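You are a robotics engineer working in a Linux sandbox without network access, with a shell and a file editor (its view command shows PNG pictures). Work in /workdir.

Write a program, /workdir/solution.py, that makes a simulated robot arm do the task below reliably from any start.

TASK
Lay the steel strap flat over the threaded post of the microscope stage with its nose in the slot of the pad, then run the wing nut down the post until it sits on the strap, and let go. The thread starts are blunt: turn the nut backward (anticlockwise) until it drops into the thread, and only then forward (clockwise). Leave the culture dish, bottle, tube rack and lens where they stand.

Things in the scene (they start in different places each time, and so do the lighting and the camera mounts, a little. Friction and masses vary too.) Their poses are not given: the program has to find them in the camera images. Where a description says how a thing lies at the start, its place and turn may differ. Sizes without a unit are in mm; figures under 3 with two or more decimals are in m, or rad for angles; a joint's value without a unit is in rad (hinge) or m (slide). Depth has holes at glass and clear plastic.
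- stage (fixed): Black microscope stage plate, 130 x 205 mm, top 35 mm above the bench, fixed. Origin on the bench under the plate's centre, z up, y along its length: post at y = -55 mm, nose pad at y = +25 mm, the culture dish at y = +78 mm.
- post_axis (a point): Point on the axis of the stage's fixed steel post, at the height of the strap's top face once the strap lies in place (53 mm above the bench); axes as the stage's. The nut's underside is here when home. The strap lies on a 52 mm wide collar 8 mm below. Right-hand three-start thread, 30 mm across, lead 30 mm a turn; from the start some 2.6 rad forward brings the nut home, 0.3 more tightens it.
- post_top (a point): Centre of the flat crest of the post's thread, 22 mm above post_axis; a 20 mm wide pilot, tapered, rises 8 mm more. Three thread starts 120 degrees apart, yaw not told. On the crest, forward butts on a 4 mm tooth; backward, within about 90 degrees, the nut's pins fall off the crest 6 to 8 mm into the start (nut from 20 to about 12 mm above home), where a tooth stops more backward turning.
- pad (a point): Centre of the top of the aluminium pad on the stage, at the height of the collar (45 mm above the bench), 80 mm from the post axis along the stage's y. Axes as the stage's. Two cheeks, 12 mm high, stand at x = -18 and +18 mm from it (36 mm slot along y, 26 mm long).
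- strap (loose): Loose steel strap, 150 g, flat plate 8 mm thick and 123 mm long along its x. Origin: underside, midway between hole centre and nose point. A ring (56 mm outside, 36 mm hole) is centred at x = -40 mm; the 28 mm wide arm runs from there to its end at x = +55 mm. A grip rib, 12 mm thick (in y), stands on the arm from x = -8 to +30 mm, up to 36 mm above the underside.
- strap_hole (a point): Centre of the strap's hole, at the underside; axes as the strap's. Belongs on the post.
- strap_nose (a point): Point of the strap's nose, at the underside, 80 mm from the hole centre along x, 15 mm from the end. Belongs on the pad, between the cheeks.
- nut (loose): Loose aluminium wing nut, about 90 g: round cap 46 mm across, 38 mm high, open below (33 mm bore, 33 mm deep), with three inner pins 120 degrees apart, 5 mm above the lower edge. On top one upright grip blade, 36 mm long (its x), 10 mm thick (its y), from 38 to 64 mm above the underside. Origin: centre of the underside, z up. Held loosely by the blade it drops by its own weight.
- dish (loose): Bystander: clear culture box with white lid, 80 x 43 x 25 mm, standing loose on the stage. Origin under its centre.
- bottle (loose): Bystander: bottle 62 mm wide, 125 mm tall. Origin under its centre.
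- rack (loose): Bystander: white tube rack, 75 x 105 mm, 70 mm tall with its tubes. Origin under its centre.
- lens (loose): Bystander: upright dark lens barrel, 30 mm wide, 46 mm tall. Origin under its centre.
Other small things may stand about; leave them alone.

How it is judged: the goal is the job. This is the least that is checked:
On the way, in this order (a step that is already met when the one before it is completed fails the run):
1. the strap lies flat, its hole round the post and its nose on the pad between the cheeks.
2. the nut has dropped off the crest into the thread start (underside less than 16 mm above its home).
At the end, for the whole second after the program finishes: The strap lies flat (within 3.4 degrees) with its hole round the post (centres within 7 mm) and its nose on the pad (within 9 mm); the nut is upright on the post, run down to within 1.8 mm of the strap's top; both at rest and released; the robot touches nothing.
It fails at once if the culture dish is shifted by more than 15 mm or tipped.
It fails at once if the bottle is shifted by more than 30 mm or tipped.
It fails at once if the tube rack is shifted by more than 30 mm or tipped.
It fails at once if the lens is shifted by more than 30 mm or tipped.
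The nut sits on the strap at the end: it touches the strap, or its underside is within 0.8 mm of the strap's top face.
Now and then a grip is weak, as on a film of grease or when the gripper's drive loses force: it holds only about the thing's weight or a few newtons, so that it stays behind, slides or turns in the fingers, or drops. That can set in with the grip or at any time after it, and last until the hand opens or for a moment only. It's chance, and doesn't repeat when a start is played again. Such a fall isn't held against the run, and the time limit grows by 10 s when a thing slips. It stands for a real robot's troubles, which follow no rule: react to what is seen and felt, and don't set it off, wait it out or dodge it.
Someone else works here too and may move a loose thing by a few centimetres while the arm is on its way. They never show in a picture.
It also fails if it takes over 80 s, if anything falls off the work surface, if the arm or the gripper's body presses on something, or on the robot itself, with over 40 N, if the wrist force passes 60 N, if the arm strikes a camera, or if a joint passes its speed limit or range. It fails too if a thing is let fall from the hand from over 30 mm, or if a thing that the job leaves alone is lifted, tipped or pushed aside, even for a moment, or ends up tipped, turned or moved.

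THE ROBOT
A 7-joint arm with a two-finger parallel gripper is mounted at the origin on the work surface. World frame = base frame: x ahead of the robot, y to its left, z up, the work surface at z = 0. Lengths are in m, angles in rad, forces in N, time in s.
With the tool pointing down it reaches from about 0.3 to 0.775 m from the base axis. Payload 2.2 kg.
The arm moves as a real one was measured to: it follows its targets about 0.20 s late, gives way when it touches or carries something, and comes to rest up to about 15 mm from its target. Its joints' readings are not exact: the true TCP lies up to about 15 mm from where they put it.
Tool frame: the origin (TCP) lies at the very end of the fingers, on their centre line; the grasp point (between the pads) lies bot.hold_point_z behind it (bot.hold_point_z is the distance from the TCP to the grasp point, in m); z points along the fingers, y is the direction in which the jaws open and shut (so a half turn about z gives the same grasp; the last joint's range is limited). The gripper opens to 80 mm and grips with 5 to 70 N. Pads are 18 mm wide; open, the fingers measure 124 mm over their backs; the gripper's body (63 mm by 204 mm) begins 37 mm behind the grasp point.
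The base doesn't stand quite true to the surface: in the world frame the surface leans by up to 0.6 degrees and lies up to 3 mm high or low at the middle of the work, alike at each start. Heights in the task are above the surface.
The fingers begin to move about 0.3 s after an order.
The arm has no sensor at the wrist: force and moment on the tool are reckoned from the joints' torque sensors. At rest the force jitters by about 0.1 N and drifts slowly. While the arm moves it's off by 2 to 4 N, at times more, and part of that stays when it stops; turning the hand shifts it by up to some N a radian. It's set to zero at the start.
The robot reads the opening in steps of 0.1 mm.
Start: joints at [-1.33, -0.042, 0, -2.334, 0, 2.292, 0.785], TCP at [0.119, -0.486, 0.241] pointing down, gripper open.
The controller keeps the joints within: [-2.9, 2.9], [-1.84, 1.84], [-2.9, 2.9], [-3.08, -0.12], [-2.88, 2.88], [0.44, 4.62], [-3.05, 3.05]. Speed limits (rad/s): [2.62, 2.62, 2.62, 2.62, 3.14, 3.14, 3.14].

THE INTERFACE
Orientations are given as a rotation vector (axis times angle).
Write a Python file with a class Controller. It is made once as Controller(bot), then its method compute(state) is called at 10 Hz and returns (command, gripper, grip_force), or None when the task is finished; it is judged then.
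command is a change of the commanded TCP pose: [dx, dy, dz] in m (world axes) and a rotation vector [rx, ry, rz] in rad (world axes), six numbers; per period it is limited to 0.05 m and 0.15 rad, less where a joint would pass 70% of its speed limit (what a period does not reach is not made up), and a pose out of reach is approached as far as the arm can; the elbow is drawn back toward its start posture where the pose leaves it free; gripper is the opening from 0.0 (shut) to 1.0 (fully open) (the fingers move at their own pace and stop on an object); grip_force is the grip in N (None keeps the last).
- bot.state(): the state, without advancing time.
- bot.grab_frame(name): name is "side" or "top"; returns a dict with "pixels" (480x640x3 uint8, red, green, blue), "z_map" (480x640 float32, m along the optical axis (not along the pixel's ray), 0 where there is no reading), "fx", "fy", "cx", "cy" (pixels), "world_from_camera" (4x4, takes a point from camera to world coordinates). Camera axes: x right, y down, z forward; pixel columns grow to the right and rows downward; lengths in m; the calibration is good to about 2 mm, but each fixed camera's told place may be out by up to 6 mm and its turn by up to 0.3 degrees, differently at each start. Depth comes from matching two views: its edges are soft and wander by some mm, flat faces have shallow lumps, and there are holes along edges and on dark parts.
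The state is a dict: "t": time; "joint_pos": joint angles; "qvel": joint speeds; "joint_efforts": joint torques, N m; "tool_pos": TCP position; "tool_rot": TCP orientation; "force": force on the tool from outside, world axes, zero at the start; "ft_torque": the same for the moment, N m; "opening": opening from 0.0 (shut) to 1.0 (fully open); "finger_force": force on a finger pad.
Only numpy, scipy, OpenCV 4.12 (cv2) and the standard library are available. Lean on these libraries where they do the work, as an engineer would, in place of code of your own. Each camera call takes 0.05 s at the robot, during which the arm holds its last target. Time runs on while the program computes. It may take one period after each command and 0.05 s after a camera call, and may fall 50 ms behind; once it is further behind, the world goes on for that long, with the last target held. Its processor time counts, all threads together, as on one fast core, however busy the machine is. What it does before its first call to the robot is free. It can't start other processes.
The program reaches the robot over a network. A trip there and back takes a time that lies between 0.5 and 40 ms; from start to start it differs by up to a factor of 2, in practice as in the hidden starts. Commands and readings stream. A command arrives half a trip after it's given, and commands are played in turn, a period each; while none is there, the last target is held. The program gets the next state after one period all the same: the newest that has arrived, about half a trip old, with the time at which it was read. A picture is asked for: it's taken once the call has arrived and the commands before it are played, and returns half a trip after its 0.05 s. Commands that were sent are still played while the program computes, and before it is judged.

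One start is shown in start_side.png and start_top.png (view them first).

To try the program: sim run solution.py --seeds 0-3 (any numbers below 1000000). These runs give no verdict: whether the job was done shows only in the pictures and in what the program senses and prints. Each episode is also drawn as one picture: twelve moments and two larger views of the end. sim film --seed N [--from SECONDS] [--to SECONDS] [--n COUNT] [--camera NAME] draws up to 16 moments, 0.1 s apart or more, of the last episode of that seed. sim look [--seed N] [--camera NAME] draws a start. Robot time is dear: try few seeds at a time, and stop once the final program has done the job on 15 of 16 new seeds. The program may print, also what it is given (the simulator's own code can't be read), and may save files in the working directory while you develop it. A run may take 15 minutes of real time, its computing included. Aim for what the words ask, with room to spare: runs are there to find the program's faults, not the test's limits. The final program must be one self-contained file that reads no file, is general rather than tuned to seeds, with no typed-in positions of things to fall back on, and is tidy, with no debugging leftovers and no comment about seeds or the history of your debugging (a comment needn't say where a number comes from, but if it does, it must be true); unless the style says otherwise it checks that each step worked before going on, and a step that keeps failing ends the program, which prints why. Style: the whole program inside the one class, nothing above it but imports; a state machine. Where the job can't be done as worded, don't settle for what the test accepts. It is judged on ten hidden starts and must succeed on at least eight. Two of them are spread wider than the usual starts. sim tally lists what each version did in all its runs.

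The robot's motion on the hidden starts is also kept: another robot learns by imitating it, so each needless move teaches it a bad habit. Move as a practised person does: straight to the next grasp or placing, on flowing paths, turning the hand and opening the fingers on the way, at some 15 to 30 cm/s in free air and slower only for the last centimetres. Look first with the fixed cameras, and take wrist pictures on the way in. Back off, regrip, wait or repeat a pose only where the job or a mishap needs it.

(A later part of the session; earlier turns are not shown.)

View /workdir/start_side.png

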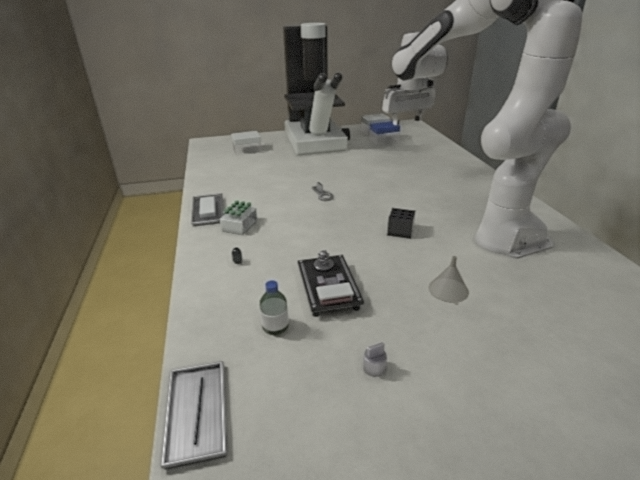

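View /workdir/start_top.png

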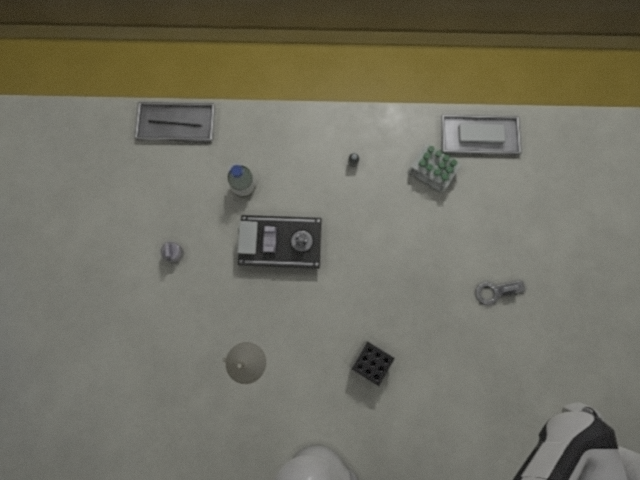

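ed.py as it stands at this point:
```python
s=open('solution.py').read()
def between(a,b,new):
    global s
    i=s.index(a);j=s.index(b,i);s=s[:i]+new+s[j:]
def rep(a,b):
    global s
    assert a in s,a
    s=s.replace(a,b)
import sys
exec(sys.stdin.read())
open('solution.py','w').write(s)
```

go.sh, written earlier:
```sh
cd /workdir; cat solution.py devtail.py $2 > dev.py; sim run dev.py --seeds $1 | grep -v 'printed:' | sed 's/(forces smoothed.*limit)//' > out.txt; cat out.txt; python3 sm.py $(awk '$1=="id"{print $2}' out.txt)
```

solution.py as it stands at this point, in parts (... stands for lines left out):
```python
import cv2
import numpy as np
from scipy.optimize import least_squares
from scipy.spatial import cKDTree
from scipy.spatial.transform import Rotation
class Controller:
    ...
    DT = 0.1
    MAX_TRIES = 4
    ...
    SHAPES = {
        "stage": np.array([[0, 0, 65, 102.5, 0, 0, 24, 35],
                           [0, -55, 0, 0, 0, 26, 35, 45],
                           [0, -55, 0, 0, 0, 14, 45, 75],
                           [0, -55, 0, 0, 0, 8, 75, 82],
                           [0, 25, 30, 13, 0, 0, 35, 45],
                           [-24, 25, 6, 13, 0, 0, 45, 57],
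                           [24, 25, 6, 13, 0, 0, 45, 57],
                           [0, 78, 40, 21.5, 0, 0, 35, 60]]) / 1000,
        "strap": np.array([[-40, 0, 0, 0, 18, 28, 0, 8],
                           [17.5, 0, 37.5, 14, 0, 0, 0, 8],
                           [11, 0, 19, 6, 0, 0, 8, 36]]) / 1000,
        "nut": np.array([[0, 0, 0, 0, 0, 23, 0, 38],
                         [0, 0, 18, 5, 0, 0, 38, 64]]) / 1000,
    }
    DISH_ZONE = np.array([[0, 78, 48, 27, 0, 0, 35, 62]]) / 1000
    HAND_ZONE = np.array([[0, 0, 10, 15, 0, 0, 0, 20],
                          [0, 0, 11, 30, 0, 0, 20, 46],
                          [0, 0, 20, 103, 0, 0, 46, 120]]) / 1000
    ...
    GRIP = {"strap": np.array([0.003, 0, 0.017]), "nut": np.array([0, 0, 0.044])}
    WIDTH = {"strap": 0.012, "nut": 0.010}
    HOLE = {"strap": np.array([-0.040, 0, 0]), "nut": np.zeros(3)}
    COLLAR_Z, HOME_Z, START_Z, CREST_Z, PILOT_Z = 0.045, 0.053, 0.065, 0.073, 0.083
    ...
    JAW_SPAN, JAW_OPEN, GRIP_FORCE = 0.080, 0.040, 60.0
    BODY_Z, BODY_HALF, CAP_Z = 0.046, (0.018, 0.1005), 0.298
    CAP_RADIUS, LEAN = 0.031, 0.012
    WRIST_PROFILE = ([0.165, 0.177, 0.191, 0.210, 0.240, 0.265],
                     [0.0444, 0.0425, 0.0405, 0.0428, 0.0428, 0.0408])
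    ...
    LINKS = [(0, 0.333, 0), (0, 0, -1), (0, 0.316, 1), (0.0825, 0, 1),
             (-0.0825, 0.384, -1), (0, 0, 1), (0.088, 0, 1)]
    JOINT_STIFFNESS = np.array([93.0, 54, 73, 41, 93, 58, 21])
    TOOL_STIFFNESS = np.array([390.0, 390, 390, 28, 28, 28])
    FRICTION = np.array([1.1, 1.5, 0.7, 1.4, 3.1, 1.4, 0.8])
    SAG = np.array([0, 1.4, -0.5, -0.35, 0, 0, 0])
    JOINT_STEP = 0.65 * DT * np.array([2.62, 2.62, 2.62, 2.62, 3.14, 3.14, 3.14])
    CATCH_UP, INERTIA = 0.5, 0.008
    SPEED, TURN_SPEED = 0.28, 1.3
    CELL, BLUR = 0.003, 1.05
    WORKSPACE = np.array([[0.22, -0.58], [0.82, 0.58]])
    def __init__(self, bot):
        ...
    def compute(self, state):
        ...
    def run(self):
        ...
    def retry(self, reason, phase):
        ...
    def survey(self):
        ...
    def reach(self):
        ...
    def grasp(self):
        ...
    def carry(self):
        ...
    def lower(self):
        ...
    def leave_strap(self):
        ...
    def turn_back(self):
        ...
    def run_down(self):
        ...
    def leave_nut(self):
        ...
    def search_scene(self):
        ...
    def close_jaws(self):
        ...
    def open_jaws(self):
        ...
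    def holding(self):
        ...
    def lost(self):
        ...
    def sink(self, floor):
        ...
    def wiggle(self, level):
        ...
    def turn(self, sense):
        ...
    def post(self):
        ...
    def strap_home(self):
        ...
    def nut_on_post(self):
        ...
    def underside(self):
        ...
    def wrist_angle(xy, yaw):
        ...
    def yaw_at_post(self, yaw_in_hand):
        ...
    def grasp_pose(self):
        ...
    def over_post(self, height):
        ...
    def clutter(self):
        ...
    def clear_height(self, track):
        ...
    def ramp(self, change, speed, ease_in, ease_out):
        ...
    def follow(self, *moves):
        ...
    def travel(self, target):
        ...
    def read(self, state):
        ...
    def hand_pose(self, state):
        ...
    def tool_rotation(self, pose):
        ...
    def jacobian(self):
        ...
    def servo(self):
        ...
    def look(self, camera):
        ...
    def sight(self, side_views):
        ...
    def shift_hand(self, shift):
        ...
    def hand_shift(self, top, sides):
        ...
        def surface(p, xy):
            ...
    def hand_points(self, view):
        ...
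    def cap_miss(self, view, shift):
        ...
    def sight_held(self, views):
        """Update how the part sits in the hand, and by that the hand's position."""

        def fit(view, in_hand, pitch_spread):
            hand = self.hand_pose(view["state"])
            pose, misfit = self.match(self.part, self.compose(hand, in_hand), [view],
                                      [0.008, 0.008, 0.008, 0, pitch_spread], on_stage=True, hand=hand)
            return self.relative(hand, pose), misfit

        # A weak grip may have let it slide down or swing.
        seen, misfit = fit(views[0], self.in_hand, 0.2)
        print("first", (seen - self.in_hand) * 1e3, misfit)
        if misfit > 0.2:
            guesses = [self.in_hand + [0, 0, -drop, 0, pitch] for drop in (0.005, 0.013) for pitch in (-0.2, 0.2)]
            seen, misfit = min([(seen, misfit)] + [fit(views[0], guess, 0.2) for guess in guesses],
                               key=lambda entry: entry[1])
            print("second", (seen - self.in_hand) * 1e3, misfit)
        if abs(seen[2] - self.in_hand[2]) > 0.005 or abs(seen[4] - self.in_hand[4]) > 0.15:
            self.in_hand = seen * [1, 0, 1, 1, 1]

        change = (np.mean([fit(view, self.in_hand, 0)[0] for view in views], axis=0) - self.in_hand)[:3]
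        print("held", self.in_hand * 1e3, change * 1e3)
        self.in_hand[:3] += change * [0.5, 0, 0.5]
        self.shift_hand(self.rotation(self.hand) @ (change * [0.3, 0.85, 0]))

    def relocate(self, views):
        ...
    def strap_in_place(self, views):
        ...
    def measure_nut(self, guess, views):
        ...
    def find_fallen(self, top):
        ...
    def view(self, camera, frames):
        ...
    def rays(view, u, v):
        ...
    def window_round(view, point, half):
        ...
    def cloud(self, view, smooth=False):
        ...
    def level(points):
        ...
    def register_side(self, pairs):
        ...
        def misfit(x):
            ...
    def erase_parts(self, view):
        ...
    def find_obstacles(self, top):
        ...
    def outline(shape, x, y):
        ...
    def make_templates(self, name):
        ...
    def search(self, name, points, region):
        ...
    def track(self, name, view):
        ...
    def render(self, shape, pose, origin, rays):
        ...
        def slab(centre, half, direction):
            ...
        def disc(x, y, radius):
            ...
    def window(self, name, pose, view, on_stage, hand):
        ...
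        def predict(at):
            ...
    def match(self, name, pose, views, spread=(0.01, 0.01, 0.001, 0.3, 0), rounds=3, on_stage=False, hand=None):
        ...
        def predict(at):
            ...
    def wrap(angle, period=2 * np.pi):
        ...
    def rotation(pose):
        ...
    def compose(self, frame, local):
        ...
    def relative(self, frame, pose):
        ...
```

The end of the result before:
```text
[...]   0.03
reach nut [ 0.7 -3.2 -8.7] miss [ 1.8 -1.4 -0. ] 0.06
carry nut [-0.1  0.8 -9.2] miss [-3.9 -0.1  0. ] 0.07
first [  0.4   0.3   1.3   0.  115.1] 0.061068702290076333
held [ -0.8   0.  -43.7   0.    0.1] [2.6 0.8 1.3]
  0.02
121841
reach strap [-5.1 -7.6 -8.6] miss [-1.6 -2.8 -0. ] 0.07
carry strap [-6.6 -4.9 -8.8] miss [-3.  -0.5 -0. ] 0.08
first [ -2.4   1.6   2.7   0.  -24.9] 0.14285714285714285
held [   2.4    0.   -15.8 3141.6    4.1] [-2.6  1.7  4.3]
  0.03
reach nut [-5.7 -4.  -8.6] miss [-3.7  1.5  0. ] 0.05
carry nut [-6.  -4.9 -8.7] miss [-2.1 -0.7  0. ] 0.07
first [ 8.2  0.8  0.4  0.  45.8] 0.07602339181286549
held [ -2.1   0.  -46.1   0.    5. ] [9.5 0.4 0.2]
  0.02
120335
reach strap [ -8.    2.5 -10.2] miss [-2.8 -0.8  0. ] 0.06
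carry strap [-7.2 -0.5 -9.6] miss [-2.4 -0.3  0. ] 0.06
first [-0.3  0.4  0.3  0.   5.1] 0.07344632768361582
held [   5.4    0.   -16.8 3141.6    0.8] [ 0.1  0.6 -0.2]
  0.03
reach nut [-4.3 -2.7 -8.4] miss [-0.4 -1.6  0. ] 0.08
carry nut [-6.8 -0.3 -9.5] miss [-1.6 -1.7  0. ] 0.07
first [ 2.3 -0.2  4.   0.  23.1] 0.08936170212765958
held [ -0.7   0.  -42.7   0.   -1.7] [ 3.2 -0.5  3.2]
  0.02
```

```bash
cd /workdir; python3 ed.py <<'E'
between("        # A weak grip may","        change = (np.mean",'''        # A weak grip may have let it slide down, or the strap swing; the nut hangs straight.
        swing = 0.2 if self.part == "strap" else 0
        seen, misfit = fit(views[0], self.in_hand, swing)
        print("first", (seen - self.in_hand) * 1e3, misfit)
        if misfit > 0.2:
            guesses = [self.in_hand + [0, 0, -drop, 0, pitch] for drop in (0.005, 0.013) for pitch in {-swing, swing}]
            seen, misfit = min([(seen, misfit)] + [fit(views[0], guess, swing) for guess in guesses],
                               key=lambda entry: entry[1])
            print("second", (seen - self.in_hand) * 1e3, misfit)
        if abs(seen[2] - self.in_hand[2]) > 0.005 or abs(seen[4] - self.in_hand[4]) > 0.12:
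            self.in_hand = seen * [1, 0, 1, 1, 1]

''')
rep("change * [0.5, 0, 0.5]","change * [0.45, 0, 0.4]");rep("[0.3, 0.85, 0]","[0.3, 0.6, 0]")
E
bash go.sh 10-17
```

```text
seed 10: ran (32.03 s, 1.27 s of it while the program computed)
  peaks : {'wrist_N': 9.55, 'joint_speed': 0.38}
    reloc 0.9932615 0.797639 0.009557945041816009 [ 1.2 -1.  -0.8  6.5  0. ]
    first [  2.1  -0.7   2.    0.  -22.8] 0.1552511415525114
    held [ -3.6   0.  -15.2   0.   -3.2] [ 1.7 -1.5  2.1]
    strap [  2.7  -0.4   0.4  18.3 -12.6] 0.04372937293729373
    reloc 0.8724855 0.8623372 0.052307692307692305 [   3.     0.5    1.  2715.5    0. ]
    first [ 2.8 -1.1  2.6  0.   0. ] 0.04484304932735426
    held [  -0.2    0.   -43.  6283.2   -3.1] [ 2.7 -0.7  1.7]
    nut [ 1.8  0.3  0.1 37.9  0. ] 0.06134969325153374 True
    Done: the nut sits on the strap.
    id 122239
seed 11: ran (29.83 s, 1.38 s of it while the program computed)
  peaks : {'wrist_N': 14.22, 'joint_speed': 0.5}
    reloc 0.957957 1.0115303 0.0012135922330097086 [ 3.  -0.9  0.3  5.1  0. ]
    first [ 1.6 -1.4  2.   0.  -3.9] 0.03937007874015748
    held [  -3.4    0.   -14.9 6283.2   -2.6] [ 1.8 -0.9  1.7]
    strap [ 4.1 -1.   0.1  3.6  4.1] 0.05694760820045558
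    reloc 0.85765296 0.86221135 0.011235955056179775 [  0.2  -1.9   0.1 175.5   0. ]
    first [-3.3 -0.4  0.9  0.   0. ] 0.09491525423728814
    held [ -1.9   0.  -44.1   0.    2.6] [-2.8  0.   0.8]
    nut [   2.3   -1.8   -0.7 -121.     0. ] 0.1468354430379747 True
    Done: the nut sits on the strap.
    id 122285
seed 12: ran (35.56 s, 2.23 s of it while the program computed)
  peaks : {'wrist_N': 8.31, 'joint_speed': 0.47}
    reloc 0.97097313 0.9349463 0.011111111111111112 [ 0.4 -0.9 -0.4 46.3  0. ]
    first [  0.2  -0.1  -0.1   0.  -43.7] 0.14338235294117646
    held [  -3.4    0.   -16.4 6283.2   -2.8] [ 0. -0.  1.]
    strap [  2.   -0.1   0.1 -24.3  24.9] 0.40846994535519127
    14.5 s: the strap does not lie in place; trying again.
    strap [  1.7   0.1  -0.  -32.7  16.2] 0.022041763341067284
    fallen nut 0.55697405 [526.8 308.5   0.  229.3   0. ] 0.02968036529680365
    strap [ 1.9  0.8  0.5 -8.9 10.8] 0.4134419551934827
    21.1 s: the strap does not lie in place; trying again.
    strap [  2.   -0.1   0.  -12.9  11.9] 0.03160270880361174
    fallen nut 0.57270277 [525.8 307.4   0.  396.3   0. ] 0.04424778761061947
    strap [  2.4  -0.7   0.2 -21.    3.1] 0.4085576259489303
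    27.6 s: the strap does not lie in place; trying again.
    strap [  2.   -0.4   0.5 -23.1   8.5] 0.042316258351893093
    fallen nut 0.5392757 [526.5 307.8   0.  211.7   0. ] 0.05203619909502263
    strap [  2.    0.   -0.  -22.7  17.5] 0.40631434454358273
    Giving up: the strap does not lie in place.
    id 120541
seed 13: ran (29.28 s, 1.32 s of it while the program computed)
  peaks : {'wrist_N': 8.59, 'joint_speed': 0.48}; upsets: ['strap was moved 32 mm at 2.6 s']
    reloc 0.996397 0.7699418 0.025236593059936908 [-17.5 -26.4   0.3 -31.3   0. ]
    first [  1.5  -0.3  -0.5   0.  -25.2] 0.0711743772241993
    held [   2.1    0.   -16.9 3141.6    2.2] [ 1.3 -0.7  0.6]
    strap [ 2.7 -0.4  0.7 -3.  41.3] 0.046628407460545196
    reloc 0.93542063 0.9342034 0.009917355371900827 [ -0.4  -1.8  -0.  144.5   0. ]
    first [ 2.2  0.7  0.5  0.  -0. ] 0.08754208754208755
    held [ -1.    0.  -44.4   0.    0.3] [2.4 0.7 0.5]
    nut [ 0.5  1.6 -0.2  5.3  0. ] 0.08633093525179857 True
    Done: the nut sits on the strap.
    id 121877
seed 14: ran (34.11 s, 1.21 s of it while the program computed)
  peaks : {'wrist_N': 11.28, 'joint_speed': 0.53}
    reloc 0.93158925 0.8039903 0.00875 [ 0.9  0.5 -0.2  0.3  0. ]
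    first [ -1.    0.7   0.8   0.  -38.7] 0.12585034013605442
    held [   2.8    0.   -16.  3141.6   -2.5] [-0.2  0.9  1.1]
    strap [ 3.6  0.8 -0.6 30.3  8. ] 0.02501786990707648
    reloc 0.88332707 0.88314617 0.008174386920980926 [  1.    0.1   0.2 -99.    0. ]
    18.9 s: the nut slipped from the fingers; trying again.
    strap [ 3.1  0.3 -0.3 32.8 11.9] 0.027357811375089993
    reloc 0.9409257 0.9422336 0.015345268542199489 [-2.9 -1.3 -0.2 99.9  0. ]
    first [-1.8 -1.9  0.6  0.   0. ] 0.06020066889632107
    held [ -0.5   0.  -44.1   0.   -0.5] [-1.4 -1.3 -0.4]
    nut [  0.8  -0.3   0.9 -34.2   0. ] 0.04846938775510204 True
    Done: the nut sits on the strap.
    id 120963
seed 15: ran (31.07 s, 1.2 s of it while the program computed)
  peaks : {'wrist_N': 11.12, 'joint_speed': 0.41}
    reloc 0.96281755 0.8587924 0.006141248720573183 [-1.1 -1.2 -1.  10.2  0. ]
    first [0.4 0.5 0.3 0.  2.4] 0.13023255813953488
    held [ -3.    0.  -15.5   0.    4.1] [ 0.4 -0.2 -0.5]
    strap [ 2.3  0.9 -0.2 -5.4  0.4] 0.04103671706263499
    reloc 0.8545871 0.8044741 0.045317220543806644 [  0.1   0.7  -0.4 247.6   0. ]
    first [-0.1  1.   0.7  0.   0. ] 0.16766467065868262
    held [ -1.4   0.  -43.4   0.    1.6] [-0.4  1.3  0.7]
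    nut [ 0.6  0.8  1.  28.2  0. ] 0.0392156862745098 True
    Done: the nut sits on the strap.
    id 121759
seed 16: ran (37.68 s, 1.34 s of it while the program computed)
  peaks : {'wrist_N': 10.71, 'joint_speed': 0.39}; upsets: ['strap was moved 20 mm at 2.5 s']
    reloc 0.9891182 0.9208952 0.015384615384615385 [20.1 -4.6  0.1 41.5  0. ]
    first [  1.2  -2.    1.5   0.  -30.4] 0.053763440860215055
    held [  -3.7    0.   -17.2 6283.2   -3.8] [ 0.8 -1.   1.7]
    strap [ 3.6 -0.2 -0.1  7.9 -6.5] 0.02916346891788181
    reloc 0.9422364 0.94818 0.015283842794759825 [   2.7   -0.1   -0.3 3041.7    0. ]
    first [ 1.3 -0.6  0.4  0.  -0. ] 0.14469453376205788
    held [  0.2   0.  -44.4   0.    0.1] [ 2.2 -1.  -0.2]
    27.8 s: the nut does not go over the post; trying again.
    first [ 0.6 -1.6  0.9  0.  -0. ] 0.04460966542750929
    held [  1.2   0.  -44.4   0.    0.1] [ 1.  -1.2 -0.2]
    nut [  2.1  -0.8  -0.8 -99.4   0. ] 0.058823529411764705 True
    Done: the nut sits on the strap.
    id 121443
seed 17: ran (27.41 s, 1.3 s of it while the program computed)
  peaks : {'wrist_N': 17.21, 'joint_speed': 0.49}
    reloc 0.9805149 0.9157144 0.011786038077969175 [  1.2  -0.6  -0.3 -17.2   0. ]
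    first [  1.8   0.9   0.8   0.  -18.4] 0.05802047781569966
    held [ -3.1   0.  -15.4   0.   -3. ] [1.7 1.1 1.8]
    strap [ 2.1  1.2 -0.7 -0.8 24.3] 0.023171614771904415
    reloc 0.8911113 0.85295373 0.028846153846153848 [ -0.5   0.1  -0.5 -60.    0. ]
    first [-0.2  0.7  2.1  0.   0. ] 0.09686609686609686
    held [ -0.8   0.  -44.    0.    0.2] [-1.   0.7  0.9]
    nut [ 0.8 -0.   0.5 75.5  0. ] 0.07344632768361582 False
    Done: the nut sits on the strap.
    id 120225
seed 10 drawn, picture: /workdir/pics/film_27_10.png
seed 11 drawn, picture: /workdir/pics/film_27_11.png
seed 12 drawn, picture: /workdir/pics/film_27_12.png
seed 13 drawn, picture: /workdir/pics/film_27_13.png
seed 14 drawn, picture: /workdir/pics/film_27_14.png
seed 15 drawn, picture: /workdir/pics/film_27_15.png
seed 16 drawn, picture: /workdir/pics/film_27_16.png
seed 17 drawn, picture: /workdir/pics/film_27_17.png
8 run
== 122239
reach@0.0 grasp@5.9 carry@7.6 lower@11.1 leave_strap@13.6 reach@14.1 grasp@16.8 carry@18.6 lower@22.0 turn_back@23.5 run_down@26.3 leave_nut@29.2 None@30.4
   lower strap at84 [-0.2  0.7 85. ] end [ 1.9  0.1 46. ] turn 0.00 dF [2.2 1.7 7. ] off [-4.6 -0.2 -8.7] grip 60 gap 11.5
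   lower nut at84 [-0.8 -2.5 83.4] end [ 0.8 -0.9 73.9] turn 0.00 dF [2.1 1.7 3.2] off [-5.2  0.8 -8.9] grip 60 gap 9.6
   turn_back nut at84  end [-1.8 -0.6 64.3] turn 1.87 dF [5.  4.5 9. ] off [-5.2  0.8 -8.9] grip 60 gap 9.6
   run_down nut at84  end [ 3.4  0.3 51.8] turn -2.63 dF [4.7 6.4 5.2] off [-5.2  0.8 -8.9] grip 60 gap 9.6
== 122285
reach@0.0 grasp@5.5 carry@7.2 lower@10.1 leave_strap@12.3 reach@12.8 grasp@16.1 carry@17.6 lower@21.3 turn_back@23.1 run_down@24.0 leave_nut@27.0 None@28.2
   lower strap at84 [ 0.1  0.4 82.9] end [ 1.4  0.  45.2] turn 0.00 dF [3.  2.5 3.8] off [-11.4  -1.9  -8.3] grip 60 gap 11.5
   lower nut at84 [-0.4 -1.1 83.2] end [ 0.7 -0.4 64.5] turn -0.00 dF [2.4 1.3 6.4] off [-11.7  -2.3  -7.8] grip 60 gap 9.6
   turn_back nut at84  end [ 1.5 -0.3 65.2] turn 0.21 dF [9.  3.  8.5] off [-11.7  -2.3  -7.8] grip 60 gap 9.7
   run_down nut at84  end [ 2.7 -2.4 52.9] turn -2.93 dF [10.1  7.  10.4] off [-11.7  -2.3  -7.8] grip 60 gap 10.4
== 120541
reach@0.0 grasp@4.3 carry@6.0 lower@9.5 leave_strap@11.8 reach@12.3 search_scene@14.5 reach@17.2 search_scene@21.1 reach@23.8 search_scene@27.6 reach@30.3 None@34.2
   lower strap at84 [ 0.4 -1.1 83.4] end [-0.  -0.1 46.5] turn 0.00 dF [1.8 2.6 3.9] off [-4.8  2.  -6.9] grip 60 gap 11.5
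== 121877
reach@0.0 grasp@4.3 carry@6.1 lower@9.7 leave_strap@12.4 reach@12.9 grasp@16.2 carry@17.8 lower@20.6 turn_back@21.9 run_down@23.6 leave_nut@26.4 None@27.6
   lower strap at84 [-0.5 -1.6 83.8] end [ 1.5 -0.8 46.2] turn -0.00 dF [2.8 2.  7.9] off [-2.9  1.  -8.2] grip 60 gap 11.5
   lower nut at84 [ 0.  -0.3 83.8] end [ 0.5  0.7 72.6] turn 0.01 dF [1.7 1.8 4.4] off [-2.3  2.3 -8.9] grip 60 gap 9.6
   turn_back nut at84  end [-0.2  0.4 65. ] turn 1.10 dF [3.3 4.7 8.4] off [-2.3  2.3 -8.9] grip 60 gap 9.6
   run_down nut at84  end [ 0.7  0.9 52.9] turn -2.76 dF [7.1 5.8 7. ] off [-2.3  2.3 -8.9] grip 60 gap 9.6
== 120963
reach@0.0 grasp@5.6 carry@7.3 lower@11.3 leave_strap@13.6 reach@14.1 grasp@16.8 carry@18.4 reach@18.9 grasp@20.6 carry@22.1 lower@24.9 turn_back@26.5 run_down@28.6 leave_nut@31.3 None@32.5
   lower strap at84 [-0.5  1.2 84.6] end [-0.5  1.  48.9] turn -0.01 dF [3.1 2.5 8. ] off [-9.3  5.3 -8.2] grip 60 gap 11.5
   lower nut at84 [-0.7 -0.8 84.8] end [ 0.2  0.1 73.3] turn 0.00 dF [2.8 0.7 9.1] off [-8.5  4.5 -7.8] grip 60 gap 9.6
   turn_back nut at84  end [-1.6 -0.2 65.9] turn 1.36 dF [8.9 2.2 9.4] off [-8.5  4.5 -7.8] grip 60 gap 9.6
   run_down nut at84  end [ 2.5  0.3 53.8] turn -2.76 dF [7.9 2.4 9.7] off [-8.5  4.5 -7.8] grip 60 gap 9.6
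== 121759
reach@0.0 grasp@6.3 carry@8.0 lower@11.7 leave_strap@13.9 reach@14.4 grasp@17.1 carry@18.7 lower@21.6 turn_back@22.8 run_down@25.3 leave_nut@28.3 None@29.5
   lower strap at84 [-0.4  0.5 85.2] end [ 0.8  0.1 45. ] turn -0.01 dF [2.7 2.1 6.6] off [-7.2  3.1 -8.4] grip 60 gap 11.5
   lower nut at84 [-0.5 -0.4 84.2] end [-0.2 -0.2 74.7] turn -0.00 dF [ 2.3  1.7 10.2] off [-8.2  3.6 -7.5] grip 60 gap 9.6
   turn_back nut at84  end [-0.7  0.  63. ] turn 1.54 dF [ 9.4  2.4 10.7] off [-8.2  3.6 -7.5] grip 60 gap 9.6
   run_down nut at84  end [-0.4  1.8 51.4] turn -2.72 dF [5.9 5.5 8.5] off [-8.2  3.6 -7.5] grip 60 gap 9.6
== 121443
reach@0.0 grasp@4.2 carry@6.0 lower@10.3 leave_strap@12.8 reach@13.3 grasp@16.5 carry@18.0 lower@21.7 carry@27.8 lower@29.5 turn_back@31.1 run_down@32.0 leave_nut@34.9 None@36.1
   lower strap at84 [ 0.1 -1.4 83.8] end [ 0.9 -0.4 46.1] turn 0.01 dF [3.3 1.7 6.9] off [-8.3 -5.6 -7.8] grip 60 gap 11.5
   lower nut at84 [-0.3  1.6 84.1] end [ 4.1  2.6 79.5] turn -0.00 dF [4.1 3.4 8.8] off [-8.9 -5.1 -8.4] grip 60 gap 9.6
   lower nut at84 [-0.1 -0.2 82.5] end [ 0.9 -0.9 65.4] turn -0.00 dF [1.6 3.  6. ] off [-8.2 -5.2 -8.1] grip 60 gap 9.6
   turn_back nut at84  end [ 1.4 -1.3 65.8] turn 0.21 dF [4.9 2.4 8.2] off [-8.2 -5.2 -8.1] grip 60 gap 9.8
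   run_down nut at84  end [ 0.5 -0.6 53.6] turn -2.94 dF [9.1 9.5 9.6] off [-8.2 -5.2 -8.1] grip 59 gap 10.6
== 120225
reach@0.0 grasp@6.0 carry@7.7 lower@10.8 leave_strap@13.2 reach@13.7 grasp@16.7 carry@18.3 lower@21.5 turn_back@23.0 run_down@23.8 leave_nut@24.6 None@25.8
   lower strap at84 [-0.1  1.2 84.6] end [ 1.7  0.8 45.2] turn 0.00 dF [2.9 1.9 9.1] off [-10.9   5.1  -7.4] grip 59 gap 11.5
   lower nut at84 [-0.  -0.8 83.9] end [ 0.8 -0.2 74.5] turn -0.00 dF [2.5 1.  4.9] off [-11.    4.7  -6.9] grip 32 gap 9.7
   turn_back nut at84  end [ 1.5 -0.2 67.3] turn 0.28 dF [3.9 1.3 7. ] off [-11.    4.7  -6.9] grip 31 gap 9.8
   run_down nut at84  end [ 2.   0.1 67.1] turn -0.40 dF [8.1 2.2 7. ] off [-11.    4.7  -6.9] grip 32 gap 10.8
```

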